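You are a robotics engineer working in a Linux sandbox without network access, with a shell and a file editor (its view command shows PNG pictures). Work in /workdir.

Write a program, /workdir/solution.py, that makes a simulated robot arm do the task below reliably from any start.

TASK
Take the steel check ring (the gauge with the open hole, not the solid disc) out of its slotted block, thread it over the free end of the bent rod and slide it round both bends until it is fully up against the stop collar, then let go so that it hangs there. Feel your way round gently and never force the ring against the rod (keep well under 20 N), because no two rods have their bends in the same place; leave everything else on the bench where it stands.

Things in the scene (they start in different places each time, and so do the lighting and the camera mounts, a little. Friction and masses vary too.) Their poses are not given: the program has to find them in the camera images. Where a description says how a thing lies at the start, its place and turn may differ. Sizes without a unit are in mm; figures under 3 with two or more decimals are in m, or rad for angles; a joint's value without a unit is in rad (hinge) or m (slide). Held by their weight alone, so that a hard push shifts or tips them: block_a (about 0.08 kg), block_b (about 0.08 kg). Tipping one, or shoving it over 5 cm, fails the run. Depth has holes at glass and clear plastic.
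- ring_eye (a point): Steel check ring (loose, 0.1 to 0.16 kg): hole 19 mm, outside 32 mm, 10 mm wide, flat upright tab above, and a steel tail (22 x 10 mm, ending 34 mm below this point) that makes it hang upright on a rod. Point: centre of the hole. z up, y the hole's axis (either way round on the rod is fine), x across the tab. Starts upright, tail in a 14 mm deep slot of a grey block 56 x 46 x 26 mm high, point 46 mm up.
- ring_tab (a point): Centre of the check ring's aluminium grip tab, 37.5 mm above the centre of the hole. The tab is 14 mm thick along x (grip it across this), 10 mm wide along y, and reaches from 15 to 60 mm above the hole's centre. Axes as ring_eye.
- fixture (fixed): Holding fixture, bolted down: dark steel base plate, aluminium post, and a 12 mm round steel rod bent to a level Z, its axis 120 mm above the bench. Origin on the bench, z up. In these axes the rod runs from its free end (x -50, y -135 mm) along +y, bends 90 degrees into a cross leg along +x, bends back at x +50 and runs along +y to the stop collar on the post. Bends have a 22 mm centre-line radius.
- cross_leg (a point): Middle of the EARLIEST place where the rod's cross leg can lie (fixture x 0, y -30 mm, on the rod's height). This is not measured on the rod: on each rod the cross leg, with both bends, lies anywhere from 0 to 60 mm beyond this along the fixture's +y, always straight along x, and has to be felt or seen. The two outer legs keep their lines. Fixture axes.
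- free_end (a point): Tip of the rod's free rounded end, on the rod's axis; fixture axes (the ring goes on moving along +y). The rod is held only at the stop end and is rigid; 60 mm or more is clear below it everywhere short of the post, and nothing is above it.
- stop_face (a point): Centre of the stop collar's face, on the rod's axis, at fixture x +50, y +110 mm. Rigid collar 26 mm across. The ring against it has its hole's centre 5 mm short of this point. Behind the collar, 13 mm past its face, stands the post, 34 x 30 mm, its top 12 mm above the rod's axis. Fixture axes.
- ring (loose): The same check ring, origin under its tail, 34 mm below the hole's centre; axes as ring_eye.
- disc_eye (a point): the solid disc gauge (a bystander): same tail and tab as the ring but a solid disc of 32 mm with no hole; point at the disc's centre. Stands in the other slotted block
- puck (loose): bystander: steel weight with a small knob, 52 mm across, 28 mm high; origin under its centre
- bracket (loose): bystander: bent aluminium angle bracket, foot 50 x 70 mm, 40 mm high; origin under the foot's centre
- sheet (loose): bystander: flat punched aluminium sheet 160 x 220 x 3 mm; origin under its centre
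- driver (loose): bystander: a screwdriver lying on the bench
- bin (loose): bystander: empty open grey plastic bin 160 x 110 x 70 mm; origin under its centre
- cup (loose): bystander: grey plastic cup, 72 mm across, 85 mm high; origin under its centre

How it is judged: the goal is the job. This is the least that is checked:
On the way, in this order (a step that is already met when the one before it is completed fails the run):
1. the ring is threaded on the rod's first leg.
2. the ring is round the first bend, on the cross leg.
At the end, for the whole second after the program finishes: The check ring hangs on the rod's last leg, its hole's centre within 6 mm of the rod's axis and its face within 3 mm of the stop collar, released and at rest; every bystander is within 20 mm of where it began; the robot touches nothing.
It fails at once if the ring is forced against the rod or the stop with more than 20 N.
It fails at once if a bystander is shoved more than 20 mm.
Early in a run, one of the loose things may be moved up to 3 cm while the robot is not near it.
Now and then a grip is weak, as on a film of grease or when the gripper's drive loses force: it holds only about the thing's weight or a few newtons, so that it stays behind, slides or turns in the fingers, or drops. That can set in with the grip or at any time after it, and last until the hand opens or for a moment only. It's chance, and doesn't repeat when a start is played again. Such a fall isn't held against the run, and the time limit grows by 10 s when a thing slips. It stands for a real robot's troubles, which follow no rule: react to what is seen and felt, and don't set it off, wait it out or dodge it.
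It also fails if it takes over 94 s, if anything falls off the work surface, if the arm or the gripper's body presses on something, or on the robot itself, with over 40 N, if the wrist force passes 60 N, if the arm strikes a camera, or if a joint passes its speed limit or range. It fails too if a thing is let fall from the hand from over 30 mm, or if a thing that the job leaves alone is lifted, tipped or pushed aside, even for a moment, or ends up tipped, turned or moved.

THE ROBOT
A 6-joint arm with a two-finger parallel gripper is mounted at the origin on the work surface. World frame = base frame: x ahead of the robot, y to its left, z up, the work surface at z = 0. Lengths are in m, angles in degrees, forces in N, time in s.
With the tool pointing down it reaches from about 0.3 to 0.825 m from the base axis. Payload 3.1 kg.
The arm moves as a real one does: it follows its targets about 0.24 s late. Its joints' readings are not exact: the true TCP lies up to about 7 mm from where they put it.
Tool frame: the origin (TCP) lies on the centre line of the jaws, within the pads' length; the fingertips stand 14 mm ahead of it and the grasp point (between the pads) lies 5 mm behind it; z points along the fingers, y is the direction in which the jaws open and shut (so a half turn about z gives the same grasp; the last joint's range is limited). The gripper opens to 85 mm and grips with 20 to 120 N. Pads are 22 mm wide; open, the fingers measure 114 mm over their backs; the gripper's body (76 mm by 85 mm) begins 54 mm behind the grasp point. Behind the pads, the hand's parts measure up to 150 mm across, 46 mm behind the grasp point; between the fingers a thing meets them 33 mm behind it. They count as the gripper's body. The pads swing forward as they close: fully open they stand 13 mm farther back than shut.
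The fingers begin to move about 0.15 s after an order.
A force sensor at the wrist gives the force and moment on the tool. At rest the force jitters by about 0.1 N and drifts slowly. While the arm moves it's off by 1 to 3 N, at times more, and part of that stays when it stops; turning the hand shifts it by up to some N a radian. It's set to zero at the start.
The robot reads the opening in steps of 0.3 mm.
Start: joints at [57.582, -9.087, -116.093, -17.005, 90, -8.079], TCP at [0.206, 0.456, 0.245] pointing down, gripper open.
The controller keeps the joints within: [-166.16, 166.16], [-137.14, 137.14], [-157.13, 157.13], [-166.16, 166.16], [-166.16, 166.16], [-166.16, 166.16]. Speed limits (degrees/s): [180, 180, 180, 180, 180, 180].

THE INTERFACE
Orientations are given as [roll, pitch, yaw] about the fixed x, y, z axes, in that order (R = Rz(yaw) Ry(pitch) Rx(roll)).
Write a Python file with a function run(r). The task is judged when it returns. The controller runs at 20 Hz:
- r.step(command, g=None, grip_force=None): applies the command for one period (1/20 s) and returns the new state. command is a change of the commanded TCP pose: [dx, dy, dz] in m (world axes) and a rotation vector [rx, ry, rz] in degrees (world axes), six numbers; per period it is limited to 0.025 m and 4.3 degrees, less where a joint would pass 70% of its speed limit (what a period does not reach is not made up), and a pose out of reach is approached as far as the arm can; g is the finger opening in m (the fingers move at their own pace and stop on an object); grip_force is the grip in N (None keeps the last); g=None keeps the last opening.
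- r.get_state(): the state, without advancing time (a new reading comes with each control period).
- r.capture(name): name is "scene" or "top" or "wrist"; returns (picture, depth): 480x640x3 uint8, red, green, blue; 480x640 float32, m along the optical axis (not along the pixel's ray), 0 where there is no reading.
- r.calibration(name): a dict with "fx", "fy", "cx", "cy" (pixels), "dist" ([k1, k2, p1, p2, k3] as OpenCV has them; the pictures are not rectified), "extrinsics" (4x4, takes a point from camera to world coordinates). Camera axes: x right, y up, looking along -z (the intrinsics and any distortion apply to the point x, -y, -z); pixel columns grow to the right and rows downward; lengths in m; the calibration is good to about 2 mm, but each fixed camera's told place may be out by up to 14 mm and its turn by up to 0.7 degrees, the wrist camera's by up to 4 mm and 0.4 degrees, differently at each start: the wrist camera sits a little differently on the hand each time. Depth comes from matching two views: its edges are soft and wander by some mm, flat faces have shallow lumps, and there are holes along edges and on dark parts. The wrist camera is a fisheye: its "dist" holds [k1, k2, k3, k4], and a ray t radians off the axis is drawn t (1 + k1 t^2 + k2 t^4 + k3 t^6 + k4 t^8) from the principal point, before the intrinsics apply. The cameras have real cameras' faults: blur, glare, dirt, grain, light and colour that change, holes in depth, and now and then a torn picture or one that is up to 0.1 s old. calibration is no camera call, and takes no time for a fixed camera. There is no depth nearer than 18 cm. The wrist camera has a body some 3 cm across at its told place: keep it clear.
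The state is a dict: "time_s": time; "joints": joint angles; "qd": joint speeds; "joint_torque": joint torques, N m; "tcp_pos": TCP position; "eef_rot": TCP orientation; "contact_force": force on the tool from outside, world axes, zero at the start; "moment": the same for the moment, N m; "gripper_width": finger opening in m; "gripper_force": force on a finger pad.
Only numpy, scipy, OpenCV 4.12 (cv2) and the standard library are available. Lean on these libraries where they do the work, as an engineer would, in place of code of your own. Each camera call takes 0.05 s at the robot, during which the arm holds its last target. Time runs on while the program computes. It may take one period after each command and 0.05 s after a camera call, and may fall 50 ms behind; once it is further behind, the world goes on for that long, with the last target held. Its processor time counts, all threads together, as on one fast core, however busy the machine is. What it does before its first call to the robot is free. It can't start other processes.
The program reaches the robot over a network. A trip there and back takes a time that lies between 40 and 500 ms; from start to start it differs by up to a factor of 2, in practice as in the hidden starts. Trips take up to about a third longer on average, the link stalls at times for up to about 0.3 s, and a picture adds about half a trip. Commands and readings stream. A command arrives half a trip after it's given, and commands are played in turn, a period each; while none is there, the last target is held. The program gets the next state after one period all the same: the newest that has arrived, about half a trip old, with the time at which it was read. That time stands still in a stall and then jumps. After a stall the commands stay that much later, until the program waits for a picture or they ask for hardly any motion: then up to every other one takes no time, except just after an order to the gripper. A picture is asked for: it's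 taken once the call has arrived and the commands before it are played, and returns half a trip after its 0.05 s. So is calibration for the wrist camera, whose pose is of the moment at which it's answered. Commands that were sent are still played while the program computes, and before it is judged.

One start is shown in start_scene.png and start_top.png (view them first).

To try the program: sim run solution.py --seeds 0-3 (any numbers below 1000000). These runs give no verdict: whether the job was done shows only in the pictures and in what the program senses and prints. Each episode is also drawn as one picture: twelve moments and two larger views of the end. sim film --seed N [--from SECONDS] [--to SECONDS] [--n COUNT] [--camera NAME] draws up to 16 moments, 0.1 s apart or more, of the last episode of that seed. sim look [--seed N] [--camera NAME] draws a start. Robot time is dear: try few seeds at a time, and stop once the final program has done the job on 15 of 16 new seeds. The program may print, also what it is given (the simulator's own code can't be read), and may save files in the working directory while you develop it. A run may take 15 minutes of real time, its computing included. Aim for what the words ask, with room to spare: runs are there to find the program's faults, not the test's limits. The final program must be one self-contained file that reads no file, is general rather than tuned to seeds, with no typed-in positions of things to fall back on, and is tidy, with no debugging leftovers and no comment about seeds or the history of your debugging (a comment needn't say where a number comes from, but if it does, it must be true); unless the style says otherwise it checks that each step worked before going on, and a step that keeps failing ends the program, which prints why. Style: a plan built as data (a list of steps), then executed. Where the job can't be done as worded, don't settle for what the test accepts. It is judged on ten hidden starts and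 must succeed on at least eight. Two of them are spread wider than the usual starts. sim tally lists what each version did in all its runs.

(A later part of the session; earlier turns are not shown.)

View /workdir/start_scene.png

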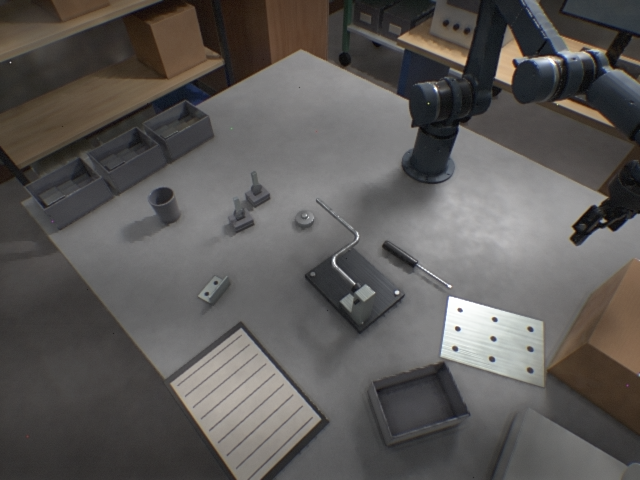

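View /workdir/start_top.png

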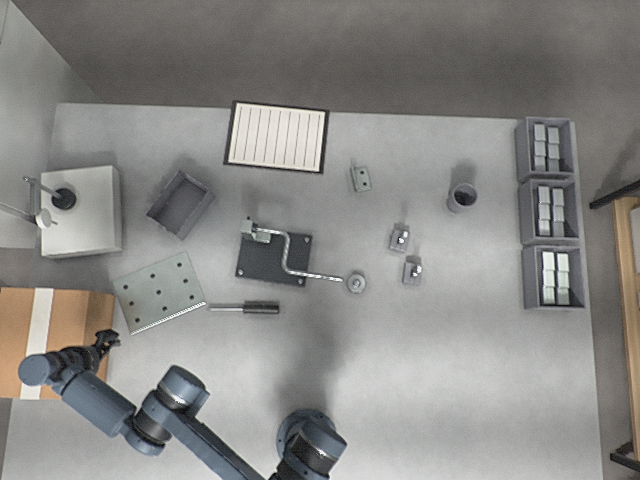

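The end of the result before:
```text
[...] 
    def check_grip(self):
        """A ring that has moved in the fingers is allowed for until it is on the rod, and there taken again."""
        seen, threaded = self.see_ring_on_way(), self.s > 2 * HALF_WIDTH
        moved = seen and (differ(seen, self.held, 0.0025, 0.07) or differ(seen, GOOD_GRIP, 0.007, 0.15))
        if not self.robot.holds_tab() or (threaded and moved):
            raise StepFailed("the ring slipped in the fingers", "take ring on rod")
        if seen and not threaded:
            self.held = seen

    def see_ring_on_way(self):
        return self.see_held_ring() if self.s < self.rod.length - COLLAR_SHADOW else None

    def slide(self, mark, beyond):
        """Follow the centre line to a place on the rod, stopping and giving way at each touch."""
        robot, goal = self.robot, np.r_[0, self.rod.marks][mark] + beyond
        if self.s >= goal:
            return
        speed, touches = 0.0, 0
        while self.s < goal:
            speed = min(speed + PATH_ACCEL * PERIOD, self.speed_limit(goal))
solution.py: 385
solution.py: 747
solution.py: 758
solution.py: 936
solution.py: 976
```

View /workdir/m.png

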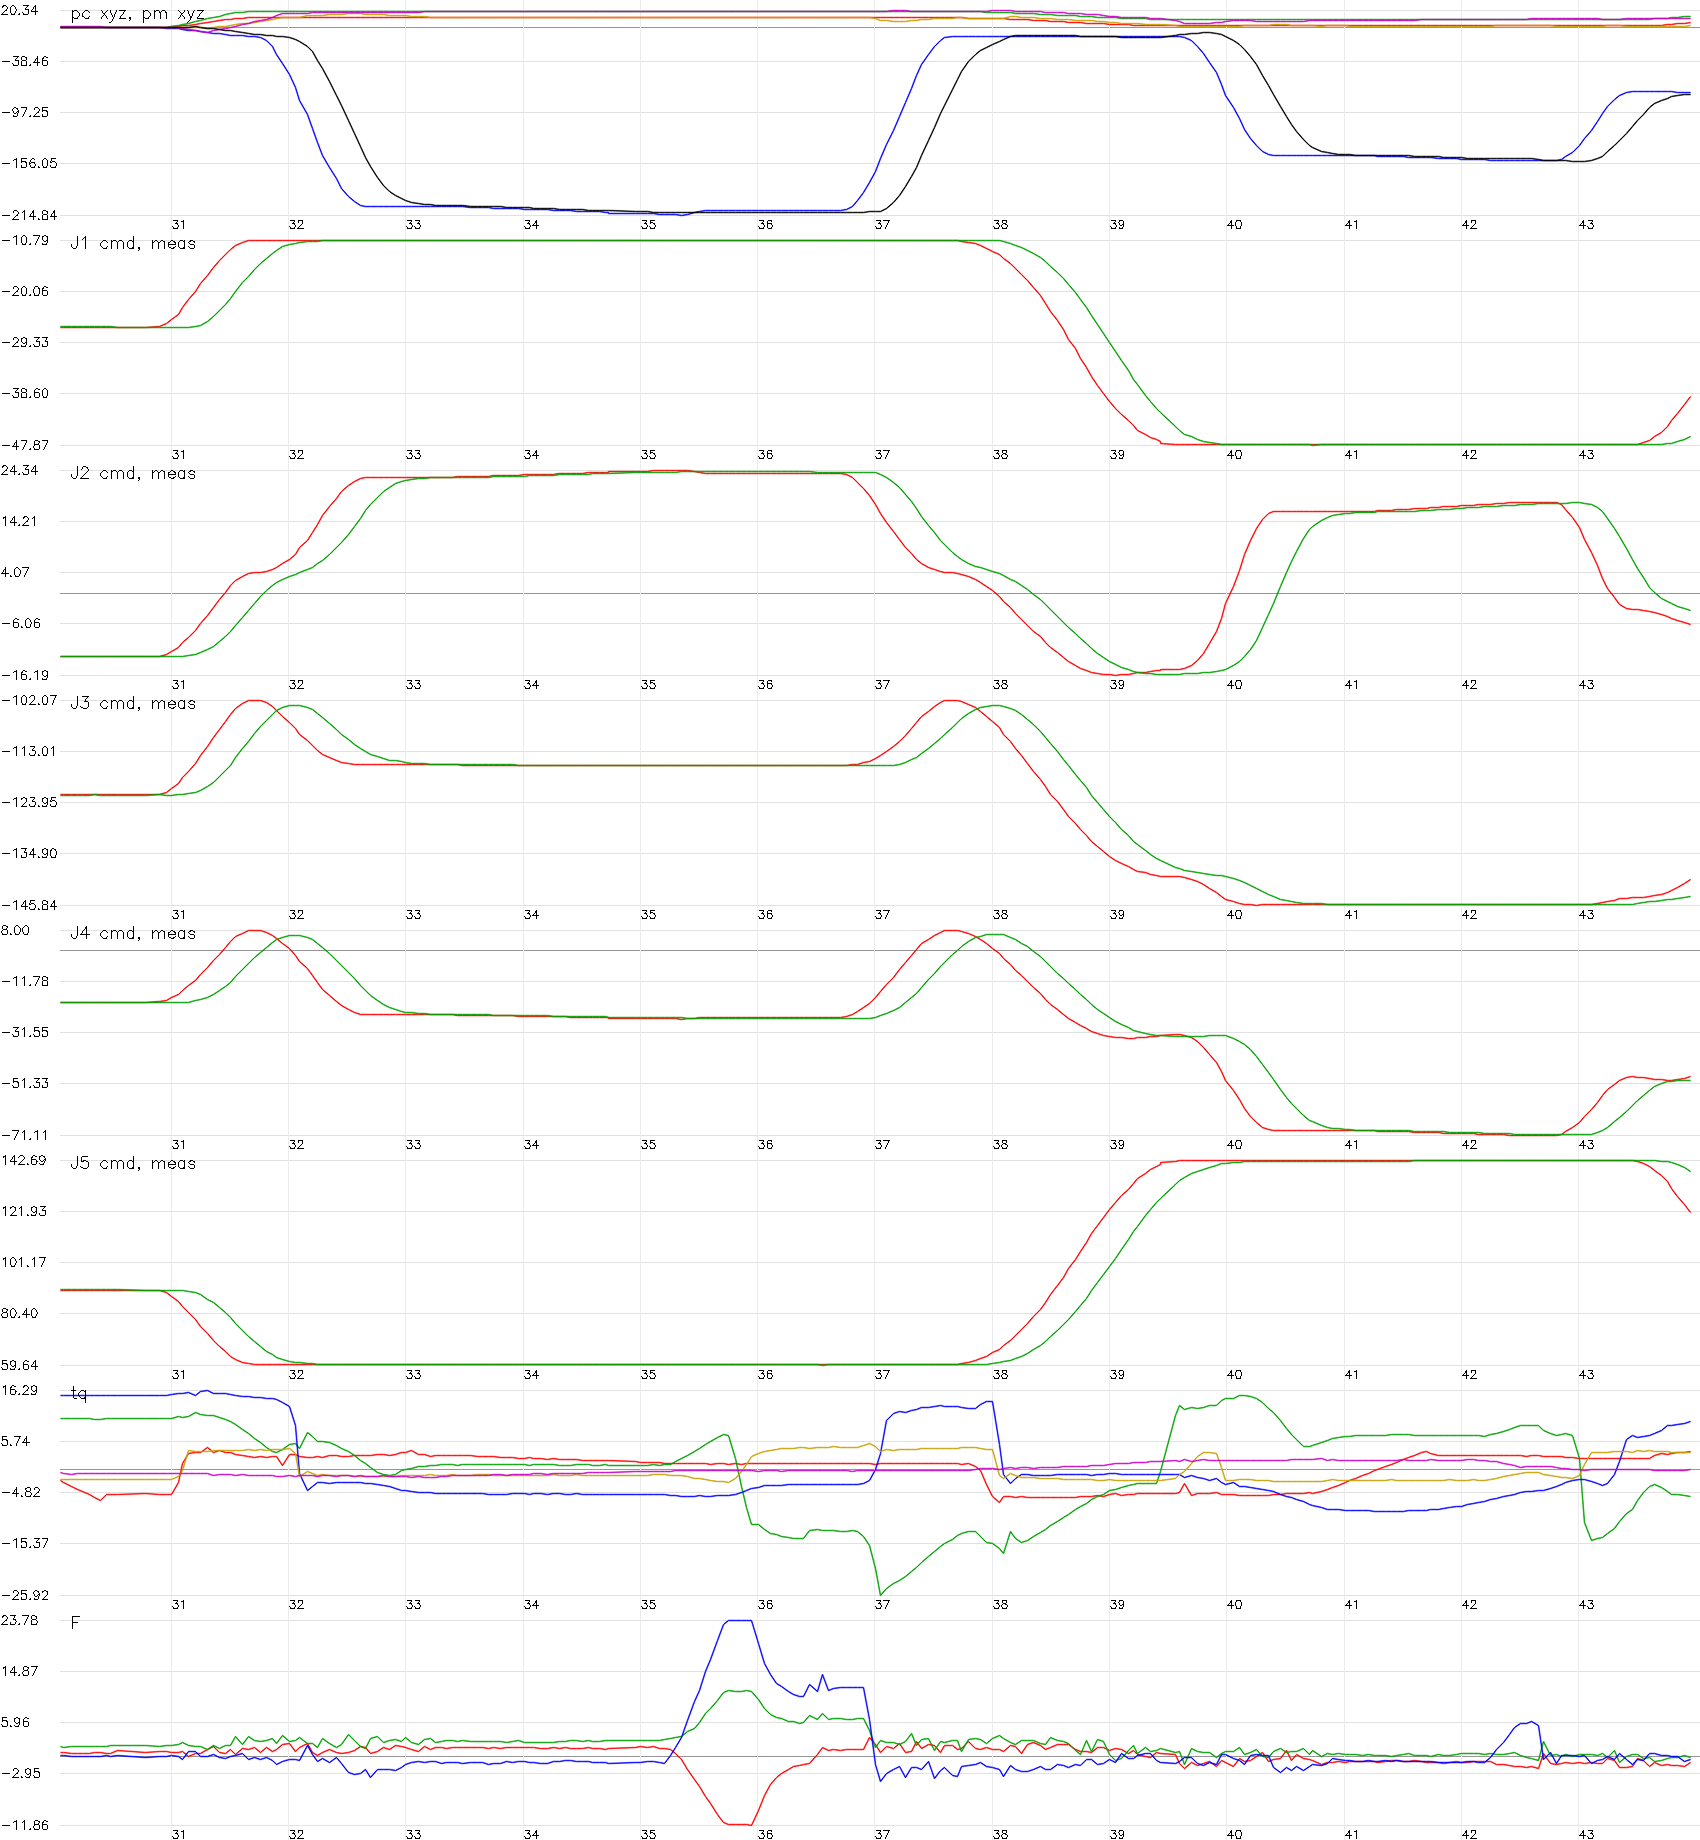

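```bash
cd /workdir; python3 - <<'E'
s=open('solution.py').read()
def rep(a,b):
    global s
    assert s.count(a)==1,(s.count(a),a); s=s.replace(a,b)
def span(a,b,new):
    global s
    i=s.index(a);j=s.index(b,i);s=s[:i]+new+s[j:]
rep("robot.travel(pose + np.r_[up(0.007), 0, 0], high)","robot.travel(pose + np.r_[up(0.006), 0, 0], high)")
rep("robot.creep(up(-1), 0.013, 0.005, 2.0)","robot.creep(up(-1), 0.013, 0.0035, 1.5)")
rep("COLLAR_FELT = 0.35      # light enough to be felt even through a weak grip","HEAD_ON = 0.35          # push from the free end or the collar, light enough to be felt through a weak grip")
rep("TOUCH_SPEED, COLLAR_FELT)","TOUCH_SPEED, HEAD_ON)")
rep("COLLAR_SHADOW = 0.024 ","THREADED = 0.012        # this far along the rod, the ring stays on it if let go\nCOLLAR_SHADOW = 0.024 ")
rep("self.s > 2 * HALF_WIDTH","self.s > THREADED")
rep("(-1.0, 0.008, ENTRY_SPEED)","(-1.0, THREADED, ENTRY_SPEED)")
rep('''            if norm(robot.force()) > FELT:
                speed''','''            force = robot.force()
            blocked = self.s <= THREADED and -force @ self.rod.axes[:, 1] > HEAD_ON
            if blocked or norm(force) > FELT:
                speed''')
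span("    def give_way(self):","    def centre_on_rod",'''    def give_way(self):
        """Stop and check the grip. If the rod still presses, centre the hole on it: it lies along the force."""
        robot, entering = self.robot, self.s <= THREADED
        if not entering:
            self.check_grip()
        robot.wait(0.25)
        force, hole = robot.force(4), robot.state["tcp_pos"] + robot.axes() @ self.held.centre
        point, yaw = self.rod.at(self.s)
        resistance = -force @ heading(yaw)
        across, sidestep = force + resistance * heading(yaw), np.zeros(3)
        if norm(across) > FELT / 2:
            away = across / norm(across)
            sidestep = away * np.clip((hole - point - self.offset) @ away + 0.7 * PLAY, 0, PLAY)
        if entering:
            before, self.s = self.held, -LEAD_IN
            robot.move(self.pose_on_rod(self.s), speed=0.03)
            self.check_grip()
            if differ(self.held, before, 0.002, 0.15):
                sidestep = np.zeros(3)
        elif resistance > max(norm(across), FELT / 2):
            self.s -= 0.004
        self.offset = self.offset + sidestep
        self.centre_on_rod()

''')
rep('''            robot.move(robot.shifted(0.007 * force / norm(force)), speed=0.005, stop=lambda: robot.force() @ force < FELT * norm(force))
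''','''            away = force / norm(force)
            robot.move(robot.shifted(0.007 * away), speed=0.005, stop=lambda: robot.force() @ away < FELT)
''')
rep('''    x, y, z = rod.local(np.vstack(corrected([view.points_near(rod.at(rod.length)[0], 0.06) for view in views], q[3:]))).T
''','''    by_post = [view.points_near(rod.at(rod.length)[0], 0.06) for view in views]
    x, y, z = rod.local(np.vstack(corrected(by_post, q[3:]))).T
''')
rep('''        robot.move(pose_over(self.ring.centre + up(LOOK_ABOVE), nearest_half_turn(hole_yaw(self.ring), robot.target[3])))
''','''        yaw = nearest_half_turn(hole_yaw(self.ring), robot.target[3])
        robot.move(pose_over(self.ring.centre + up(LOOK_ABOVE), yaw))
''')
rep('''        self.take(ring.centre + GRIP_ABOVE * (ring.axes[:, 2] - up(1)), nearest_half_turn(hole_yaw(ring), robot.target[3]))
''','''        below_tab = ring.centre + GRIP_ABOVE * (ring.axes[:, 2] - up(1))
        self.take(below_tab, nearest_half_turn(hole_yaw(ring), robot.target[3]))
''')
rep('''            self.s = self.rod.nearest(self.robot.target[:3] + hand_axes(self.robot.target) @ seen.centre - self.offset)[0]
''','''            hand = self.robot.target
            self.s = self.rod.nearest(hand[:3] + hand_axes(hand) @ seen.centre - self.offset)[0]
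''')
rep('''        for self.half_turn in (0.0, np.pi):
''','''        for half_turn in (0.0, np.pi):
            self.half_turn = half_turn
''')
rep('"too little of the rod is in view")','"too little of the rod is in view", "survey")')
rep('''does not fit the depth pictures")''','''does not fit the depth pictures", "survey")''')
rep('"the post is not in view")','"the post is not in view", "survey")')
rep('''        if self.bench_views:
            self.robot.travel(start_pose(), SURVEY_Z)
        self.rod, self.places = None, []
        for camera in ("top", "scene"):''','''        """Rough places from the fixed cameras. A second try moves the arm aside and trusts the other one."""
        if self.bench_views:
            self.robot.travel(start_pose(), SURVEY_Z)
            self.cameras.reverse()
        self.rod, self.places = None, []
        for camera in self.cameras:''')
rep('''        self.rod, self.places = None, []
        self.bench_views''','''        self.cameras = ["top", "scene"]
        self.rod, self.places = None, []
        self.bench_views''')
rep("# where it was last seen standing or hanging","# where it was last seen off the rod")
rep('''    def measure_rod(self):
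''','''    def measure_rod(self):
        """One view over each leg, with the hand turned as it will be there."""
''')
open('solution.py','w').write(s)
E
awk 'length>120{print FILENAME": "FNR}' solution.py; sed -n '/def slide/,$p' solution.py
cat > f_entry.py <<'E'
_c=Job.carry
def _c2(job):
    _c(job); job.held=Ring(job.held.centre-up(.0055),job.held.axes); job.robot.move(job.pose_on_rod(job.s)); job.robot.settle()
PLAN[4]=PLAN[4]._replace(action=_c2)
E
cat solution.py devtail.py f_entry.py > dev.py; sim run dev.py --seeds 15
```

```text
    def slide(self, mark, beyond):
        """Follow the centre line to a place on the rod, stopping and giving way at each touch."""
        robot, goal = self.robot, np.r_[0, self.rod.marks][mark] + beyond
        if self.s >= goal:
            return
        speed, touches = 0.0, 0
        while self.s < goal:
            speed = min(speed + PATH_ACCEL * PERIOD, self.speed_limit(goal))
            self.s = min(self.s + speed * PERIOD, goal)
            robot.step(self.pose_on_rod(self.s))
            if not robot.holds_tab():
                raise StepFailed("the ring slipped out of the fingers", "take ring on rod")
            force = robot.force()
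            blocked = self.s <= THREADED and -force @ self.rod.axes[:, 1] > HEAD_ON
            if blocked or norm(force) > FELT:
                speed, touches = 0.0, touches + 1
                self.give_way()
                if touches > 5:
                    raise StepFailed("the ring keeps catching on the rod")
        self.check_grip()

    def give_way(self):
        """Stop and check the grip. If the rod still presses, centre the hole on it: it lies along the force."""
        robot, entering = self.robot, self.s <= THREADED
        if not entering:
            self.check_grip()
        robot.wait(0.25)
        force, hole = robot.force(4), robot.state["tcp_pos"] + robot.axes() @ self.held.centre
        point, yaw = self.rod.at(self.s)
        resistance = -force @ heading(yaw)
        across, sidestep = force + resistance * heading(yaw), np.zeros(3)
        if norm(across) > FELT / 2:
            away = across / norm(across)
            sidestep = away * np.clip((hole - point - self.offset) @ away + 0.7 * PLAY, 0, PLAY)
        if entering:
            before, self.s = self.held, -LEAD_IN
            robot.move(self.pose_on_rod(self.s), speed=0.03)
            self.check_grip()
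            if differ(self.held, before, 0.002, 0.15):
                sidestep = np.zeros(3)
        elif resistance > max(norm(across), FELT / 2):
            self.s -= 0.004
        self.offset = self.offset + sidestep
        self.centre_on_rod()

    def centre_on_rod(self):
        """Go to the ring's place on the rod. Joint friction can leave it pressed on: then lead it off first."""
        robot = self.robot
        robot.move(self.pose_on_rod(self.s), speed=0.015)
        robot.settle(timeout=1.0)
        force = robot.force()
        if norm(force) > 1.5 * FELT:
            away = force / norm(force)
            robot.move(robot.shifted(0.007 * away), speed=0.005, stop=lambda: robot.force() @ away < FELT)
            robot.move(self.pose_on_rod(self.s))
            robot.settle(timeout=1.0)

    def seat(self):
        """Feel for the collar, lower the ring towards the rod there, and let go. The next step checks it."""
        robot = self.robot
        robot.creep(heading(self.rod.at(self.rod.length)[1]), 0.007, TOUCH_SPEED, HEAD_ON)
        robot.move(robot.shifted(up(-PLAY / 2)), speed=0.006)
        robot.settle(0.001, 0.8)
        self.let_go()

    def hanging_ring(self):
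        """Look at the ring on the rod from above; its pose, or None, and the view."""
        point, yaw = self.rod.at(self.s)
        self.robot.move(hand_pose(point + up(LOOK_ABOVE), yaw + self.half_turn))
        view = self.robot.look()
        points = view.points_near(point, 0.07)
        points = points[points[:, 2] > point[2] + 0.016]
        tab = points[points[:, 2] > point[2] + 0.035]
        if len(tab) < 30:
            return None, view
        point, yaw = self.rod.at(self.rod.nearest(np.median(tab, axis=0))[0])
        ring, on_ring = fit_ring(points, view.eye, [upright(point - up(PLAY), yaw)], "xy")
        return (ring if ring and on_ring.mean() > 0.6 else None), view

    def take_ring_on_rod(self):
        self.let_go()
        ring = self.hanging_ring()[0] or self.hanging_ring()[0]
        if not ring:
            raise StepFailed("the ring is not on the rod", "find fallen ring")
        self.s = self.rod.nearest(ring.centre + GRIP_ABOVE * ring.axes[:, 2])[0]
        point, yaw = self.rod.at(self.s)
        self.take(point + self.offset - up(PLAY), yaw + self.half_turn)
        self.centre_on_rod()
        seen = self.see_ring_on_way()
        if seen and differ(seen, GOOD_GRIP, 0.003, 0.1):
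            raise StepFailed("the new grip did not hold the ring")
        if seen:
            self.held = Ring(seen.centre, GOOD_GRIP.axes)
            hand = self.robot.target
            self.s = self.rod.nearest(hand[:3] + hand_axes(hand) @ seen.centre - self.offset)[0]

    def check_result(self):
        """Measure the gap to the collar against the post's back edge, in one picture."""
        ring, view = self.hanging_ring()
        x, y, z = self.rod.local(view.points_near(self.rod.at(self.rod.length)[0], 0.07)).T
        post = y[(np.abs(x - LEG_X) < 0.011) & (np.abs(z - POST_TOP) < 0.004) & (y > POST_Y)]
        if not ring:
            raise StepFailed("the ring is not seen on the rod")
        edge_error = np.percentile(post, 99) - POST_BACK_Y if len(post) > 200 else 0.0
        collar = STOP_Y + (edge_error if abs(edge_error) < 0.005 else 0.0)
        gap = collar - HALF_WIDTH - self.rod.local(ring.centre + 0.03 * ring.axes[:, 2])[1]
        if gap > (0.0016 if self.robot.state["time_s"] < LAST_RETRY_S else 0.003):
            raise StepFailed(f"the ring hangs {1000 * gap:.1f} mm short of the collar", "take ring on rod")
        print(f"The ring hangs {1000 * gap:.1f} mm from the collar, as the camera sees it.")


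Step = namedtuple("Step", "name action args then", defaults=((), None))
TRIES = 4

PLAN = [
    Step("survey", Job.survey),
    Step("measure rod", Job.measure_rod),
    Step("find ring", Job.find_ring),
    Step("pick", Job.pick),
    Step("carry", Job.carry),
    Step("thread", Job.slide, (1, -0.002)),
    Step("first bend", Job.slide, (3, -0.002)),
    Step("second bend", Job.slide, (5, -COLLAR_SHADOW - 0.002)),
    Step("last stretch", Job.slide, (5, -HALF_WIDTH - 0.002)),
    Step("seat", Job.seat),
    Step("check result", Job.check_result, then="done"),
    # Only reached when a check sends the plan here.
    Step("take ring on rod", Job.take_ring_on_rod, then="thread"),
    Step("find fallen ring", Job.find_fallen_ring),
    Step("stand ring up", Job.stand_ring_up, then="pick"),
]


def run(r):
    job = Job(r)
    names = [step.name for step in PLAN] + ["done"]
    failures = dict.fromkeys(names, 0)
    name = names[0]
    while name != "done":
        step = PLAN[names.index(name)]
        try:
            step.action(job, *step.args)
            print(f"{job.robot.state['time_s']:5.1f} s  {name}: ok")
            name = step.then or names[names.index(name) + 1]
        except StepFailed as failure:
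            print(f"{job.robot.state['time_s']:5.1f} s  {name}: {failure}")
            failures[name] += 1
            if failures[name] >= TRIES:
                print(f"Giving up: '{name}' failed {TRIES} times.")
                return
            name = failure.resume or name
seed 15: ran (64.78 s, 0.31 s of it while the program computed)
  peaks (forces smoothed over 0.04 s; joint_speed as a share of its limit): {'wrist_N': 10.17, 'joint_speed': 0.44}
  printed:
      0.0 s  survey: ok
           fit_rod (array([ 537.47,  205.75, -269.5 ,   35.1 ]), array([0.09, 3.68, 4.61]), [np.float64(0.93), np.float64(1.23), np.float64(1.29)])
      8.9 s  measure rod: ok
           fit_ring ((array([ 525.21, -237.56,   46.44]), array([-0.,  0.,  1.]), 112), 750, 799)
           hole_depth 8.8
     11.4 s  find ring: ok
           fit_ring ((array([ 525.03, -237.28,   46.17]), array([ 0., -0.,  1.]), 111), 727, 750)
           fit_ring ((array([ 0.17, -0.12, 47.89]), array([-0.01,  0.  , -1.  ]), 180), 629, 682)
     17.0 s  pick: ok
           fit_ring ((array([ 0.56, -0.28, 47.78]), array([-0.01,  0.  , -1.  ]), 180), 676, 824)
     22.0 s  carry: ok
           fit_ring ((array([ 0.55, -0.11, 47.76]), array([-0.01,  0.  , -1.  ]), 180), 657, 789)
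           give_way (-16, array([0., 0., 0.]))
           fit_ring ((array([ 0.51, -0.1 , 48.24]), array([-0.04,  0.  , -1.  ]), 180), 338, 379)
     35.6 s  thread: ok
           fit_ring ((array([ 0.46, -0.64, 48.39]), array([ 0.,  0., -1.]), 180), 356, 398)
     46.1 s  first bend: ok
           fit_ring ((array([ 0.55,  0.11, 48.3 ]), array([-0.01,  0.  , -1.  ]), 180), 380, 438)
     56.6 s  second bend: ok
     58.1 s  last stretch: ok
           creep (array([ 50.12, 105.48, 119.67]), array([-0.17, -0.33,  0.05]))
     62.1 s  seat: ok
           fit_ring ((array([615.51, 294.49, 115.75]), array([-0.03, -0.01,  1.  ]), 75), 359, 379)
    The ring hangs -0.6 mm from the collar, as the camera sees it.
     63.3 s  check result: ok
    key 2801418
seed 15 drawn, picture: /workdir/pics/film_40_15.png
1 run
```

```bash
cd /workdir; sim run solution.py --seeds 1000-1007 > out1.txt; grep -v ': ok$\|printed:' out1.txt
```

```text
seed 1000: ran (60.59 s, 0.32 s of it while the program computed)
  peaks (forces smoothed over 0.04 s; joint_speed as a share of its limit): {'wrist_N': 5.89, 'joint_speed': 0.44}
    The ring hangs -0.3 mm from the collar, as the camera sees it.
seed 1001: ran (58.07 s, 0.17 s of it while the program computed)
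  peaks (forces smoothed over 0.04 s; joint_speed as a share of its limit): {'wrist_N': 5.81, 'joint_speed': 0.43}
    The ring hangs -0.5 mm from the collar, as the camera sees it.
seed 1002: ran (61.84 s, 0.3 s of it while the program computed)
  peaks (forces smoothed over 0.04 s; joint_speed as a share of its limit): {'wrist_N': 5.98, 'joint_speed': 0.42}
    The ring hangs 0.1 mm from the collar, as the camera sees it.
seed 1003: ran (63.59 s, 0.3 s of it while the program computed)
  peaks (forces smoothed over 0.04 s; joint_speed as a share of its limit): {'wrist_N': 2.42, 'joint_speed': 0.45}
    The ring hangs 0.8 mm from the collar, as the camera sees it.
seed 1004: ran (60.23 s, 0.23 s of it while the program computed)
  peaks (forces smoothed over 0.04 s; joint_speed as a share of its limit): {'wrist_N': 3.4, 'joint_speed': 0.46}
    The ring hangs 0.5 mm from the collar, as the camera sees it.
seed 1005: ran (61.33 s, 0.34 s of it while the program computed)
  peaks (forces smoothed over 0.04 s; joint_speed as a share of its limit): {'wrist_N': 6.03, 'joint_speed': 0.45}
    The ring hangs 0.4 mm from the collar, as the camera sees it.
seed 1006: ran (56.81 s, 0.24 s of it while the program computed)
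  peaks (forces smoothed over 0.04 s; joint_speed as a share of its limit): {'wrist_N': 3.89, 'joint_speed': 0.46}
    The ring hangs 0.2 mm from the collar, as the camera sees it.
seed 1007: ran (61.23 s, 0.31 s of it while the program computed)
  peaks (forces smoothed over 0.04 s; joint_speed as a share of its limit): {'wrist_N': 6.13, 'joint_speed': 0.44}
    The ring hangs 0.4 mm from the collar, as the camera sees it.
seed 1000 drawn, picture: /workdir/pics/film_48_1000.png
seed 1001 drawn, picture: /workdir/pics/film_48_1001.png
seed 1002 drawn, picture: /workdir/pics/film_48_1002.png
seed 1003 drawn, picture: /workdir/pics/film_48_1003.png
seed 1004 drawn, picture: /workdir/pics/film_48_1004.png
seed 1005 drawn, picture: /workdir/pics/film_48_1005.png
seed 1006 drawn, picture: /workdir/pics/film_48_1006.png
seed 1007 drawn, picture: /workdir/pics/film_48_1007.png
8 run
```

```bash
cd /workdir; sim run solution.py --seeds 1008-1015 > out2.txt; grep -v ': ok$\|printed:' out2.txt; python3 - <<'E'
import cv2,glob,numpy as np
ims=[cv2.imread(glob.glob(f'pics/film_*_{s}.png')[0]) for s in range(1000,1016)]
w=[cv2.resize(i[850:970,245:345],None,fx=2.3,fy=2.3,interpolation=cv2.INTER_CUBIC) for i in ims]
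cv2.imwrite('m.png',np.vstack([np.hstack(w[:8]),np.hstack(w[8:])]))
t=[np.vstack([cv2.resize(i[0:225,0:300],(240,180)),cv2.resize(i[450:675,900:1200],(240,180))]) for i in ims]
cv2.imwrite('m2.png',np.vstack([np.hstack(t[:8]),np.hstack(t[8:])]))
E
sim tally | tail -8
```

View /workdir/m.png

View /workdir/m2.png

```text
seed 1008: ran (60.2 s, 0.25 s of it while the program computed)
  peaks (forces smoothed over 0.04 s; joint_speed as a share of its limit): {'wrist_N': 6.1, 'joint_speed': 0.43}
    The ring hangs -0.2 mm from the collar, as the camera sees it.
seed 1009: ran (60.55 s, 0.36 s of it while the program computed)
  peaks (forces smoothed over 0.04 s; joint_speed as a share of its limit): {'wrist_N': 2.6, 'joint_speed': 0.44}
    The ring hangs -0.7 mm from the collar, as the camera sees it.
seed 1010: ran (60.37 s, 0.3 s of it while the program computed)
  peaks (forces smoothed over 0.04 s; joint_speed as a share of its limit): {'wrist_N': 5.99, 'joint_speed': 0.47}
    The ring hangs 0.2 mm from the collar, as the camera sees it.
seed 1011: ran (60.04 s, 0.25 s of it while the program computed)
  peaks (forces smoothed over 0.04 s; joint_speed as a share of its limit): {'wrist_N': 5.99, 'joint_speed': 0.42}
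    The ring hangs 0.1 mm from the collar, as the camera sees it.
seed 1012: ran (58.17 s, 0.3 s of it while the program computed)
  peaks (forces smoothed over 0.04 s; joint_speed as a share of its limit): {'wrist_N': 5.57, 'joint_speed': 0.45}
    The ring hangs 0.4 mm from the collar, as the camera sees it.
seed 1013: ran (59.65 s, 0.31 s of it while the program computed)
  peaks (forces smoothed over 0.04 s; joint_speed as a share of its limit): {'wrist_N': 3.65, 'joint_speed': 0.46}
    The ring hangs -0.3 mm from the collar, as the camera sees it.
seed 1014: stopped at 14.46 s: the force at the wrist passed 60 N (14.46 s, 0.35 s of it while the program computed)
  peaks (forces smoothed over 0.04 s; joint_speed as a share of its limit): {'wrist_N': 60.03, 'joint_speed': 0.44}
seed 1015: ran (56.66 s, 0.25 s of it while the program computed)
  peaks (forces smoothed over 0.04 s; joint_speed as a share of its limit): {'wrist_N': 2.98, 'joint_speed': 0.45}
    The ring hangs 0.1 mm from the collar, as the camera sees it.
seed 1008 drawn, picture: /workdir/pics/film_56_1008.png
seed 1009 drawn, picture: /workdir/pics/film_56_1009.png
seed 1010 drawn, picture: /workdir/pics/film_56_1010.png
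seed 1011 drawn, picture: /workdir/pics/film_56_1011.png
seed 1012 drawn, picture: /workdir/pics/film_56_1012.png
seed 1013 drawn, picture: /workdir/pics/film_56_1013.png
seed 1014 drawn, picture: /workdir/pics/film_56_1014.png
seed 1015 drawn, picture: /workdir/pics/film_56_1015.png
8 run
version 11, dev.py: 1 runs, on seeds 6; peak wrist force 9 N, highest fall 0 mm, largest shift of a thing to be left alone 1 mm
version 12, dev.py: 1 runs, on seeds 7; peak wrist force 5 N, highest fall 0 mm, largest shift of a thing to be left alone 1 mm
version 13, dev.py: 1 runs, on seeds 8; peak wrist force 18 N, highest fall 9 mm, largest shift of a thing to be left alone 2 mm
version 14, dev.py: 6 runs, on seeds 9-14; peak wrist force 6 N, highest fall 1 mm, largest shift of a thing to be left alone 2 mm
version 15, dev.py: 1 runs, on seeds 6; peak wrist force 5 N, highest fall 0 mm, largest shift of a thing to be left alone 1 mm
version 16, dev.py: 3 runs, on seeds 9-11; peak wrist force 29 N, highest fall 13 mm, largest shift of a thing to be left alone 2 mm
version 17, dev.py: 1 runs, on seeds 15; peak wrist force 10 N, highest fall 0 mm, largest shift of a thing to be left alone 1 mm
version 18, solution.py as it stands: 16 runs, on seeds 1000-1015; peak wrist force 60 N, highest fall 1 mm, largest shift of a thing to be left alone 2 mm
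```

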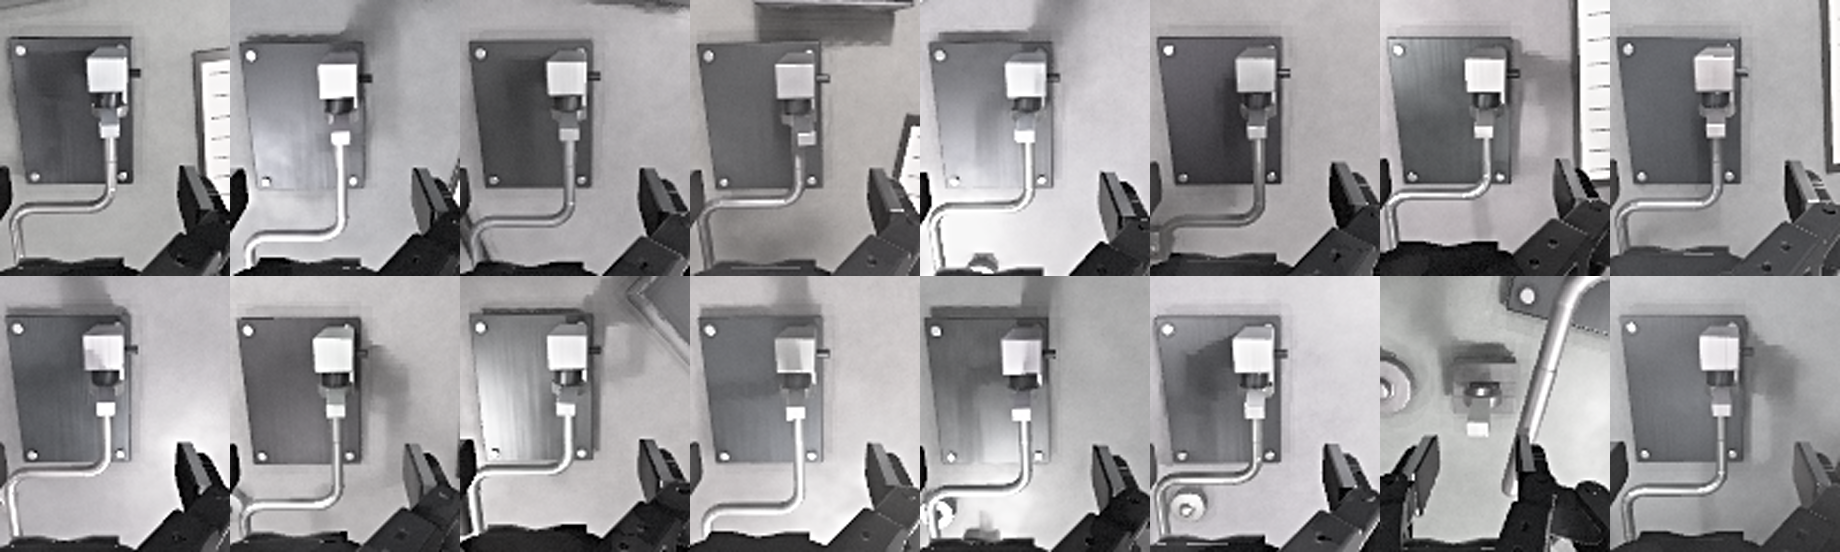

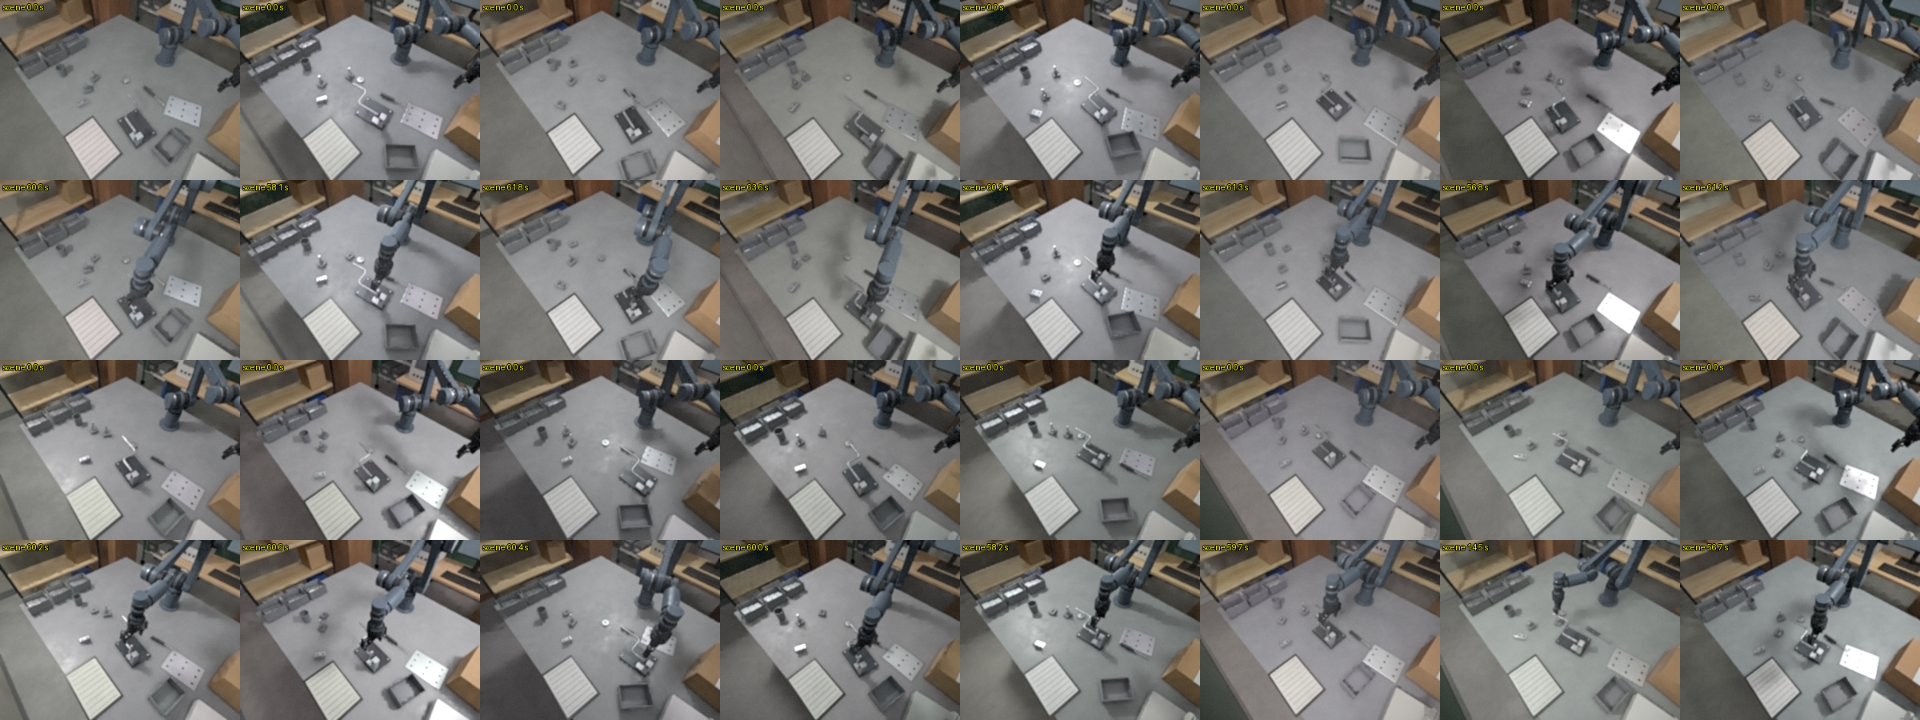

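```bash
cd /workdir; cat > f_stop.py <<'E'
def _stop(job):
    print(job.rod.local(job.ring.centre)*1e3,np.degrees(hole_yaw(job.ring)-job.rod.yaw))
    rb=job.robot; rb.move(hand_pose(np.r_[job.ring.centre[:2],.2],job.robot.target[3]))
    for w in(.085,.042,.03,.022,.014):
        rb.grip(w);rb.wait(.3);rb.look()
PLAN[3]=Step('pick',_stop,then='done')
E
cat solution.py devtail.py f_stop.py > dev.py; sim run dev.py --seeds 1014; python3 - <<'E'
from ve import *
D=load();S=D['shots']
im=[s[1][0][...,::-1] for s in S]
cv2.imwrite('m.png',np.vstack([np.hstack([im[0],im[3],im[4]]),np.hstack(im[-4:-1])]))
E
```

View /workdir/m.png

View /workdir/pics/film_56_1014.png

```text
seed 1014: ran (19.12 s, 0.35 s of it while the program computed)
  peaks (forces smoothed over 0.04 s; joint_speed as a share of its limit): {'wrist_N': 2.34, 'joint_speed': 0.44}
  printed:
      0.0 s  survey: ok
           fit_rod (array([512.37,  20.89, 246.72,  29.56]), array([ 2.93, -0.47,  4.65]), [np.float64(-3.62), np.float64(-3.64), np.float64(-3.56)])
      9.8 s  measure rod: ok
           fit_ring ((array([ 463.4 , -101.23,   43.33]), array([-0.,  0.,  1.]), 117), 788, 807)
           hole_depth 9.7
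     11.6 s  find ring: ok
    [ -77.31 -106.46   46.94] 102.43825481432503
     17.7 s  pick: ok
    key 2975094
seed 1014 drawn, picture: /workdir/pics/film_57_1014.png
1 run
```

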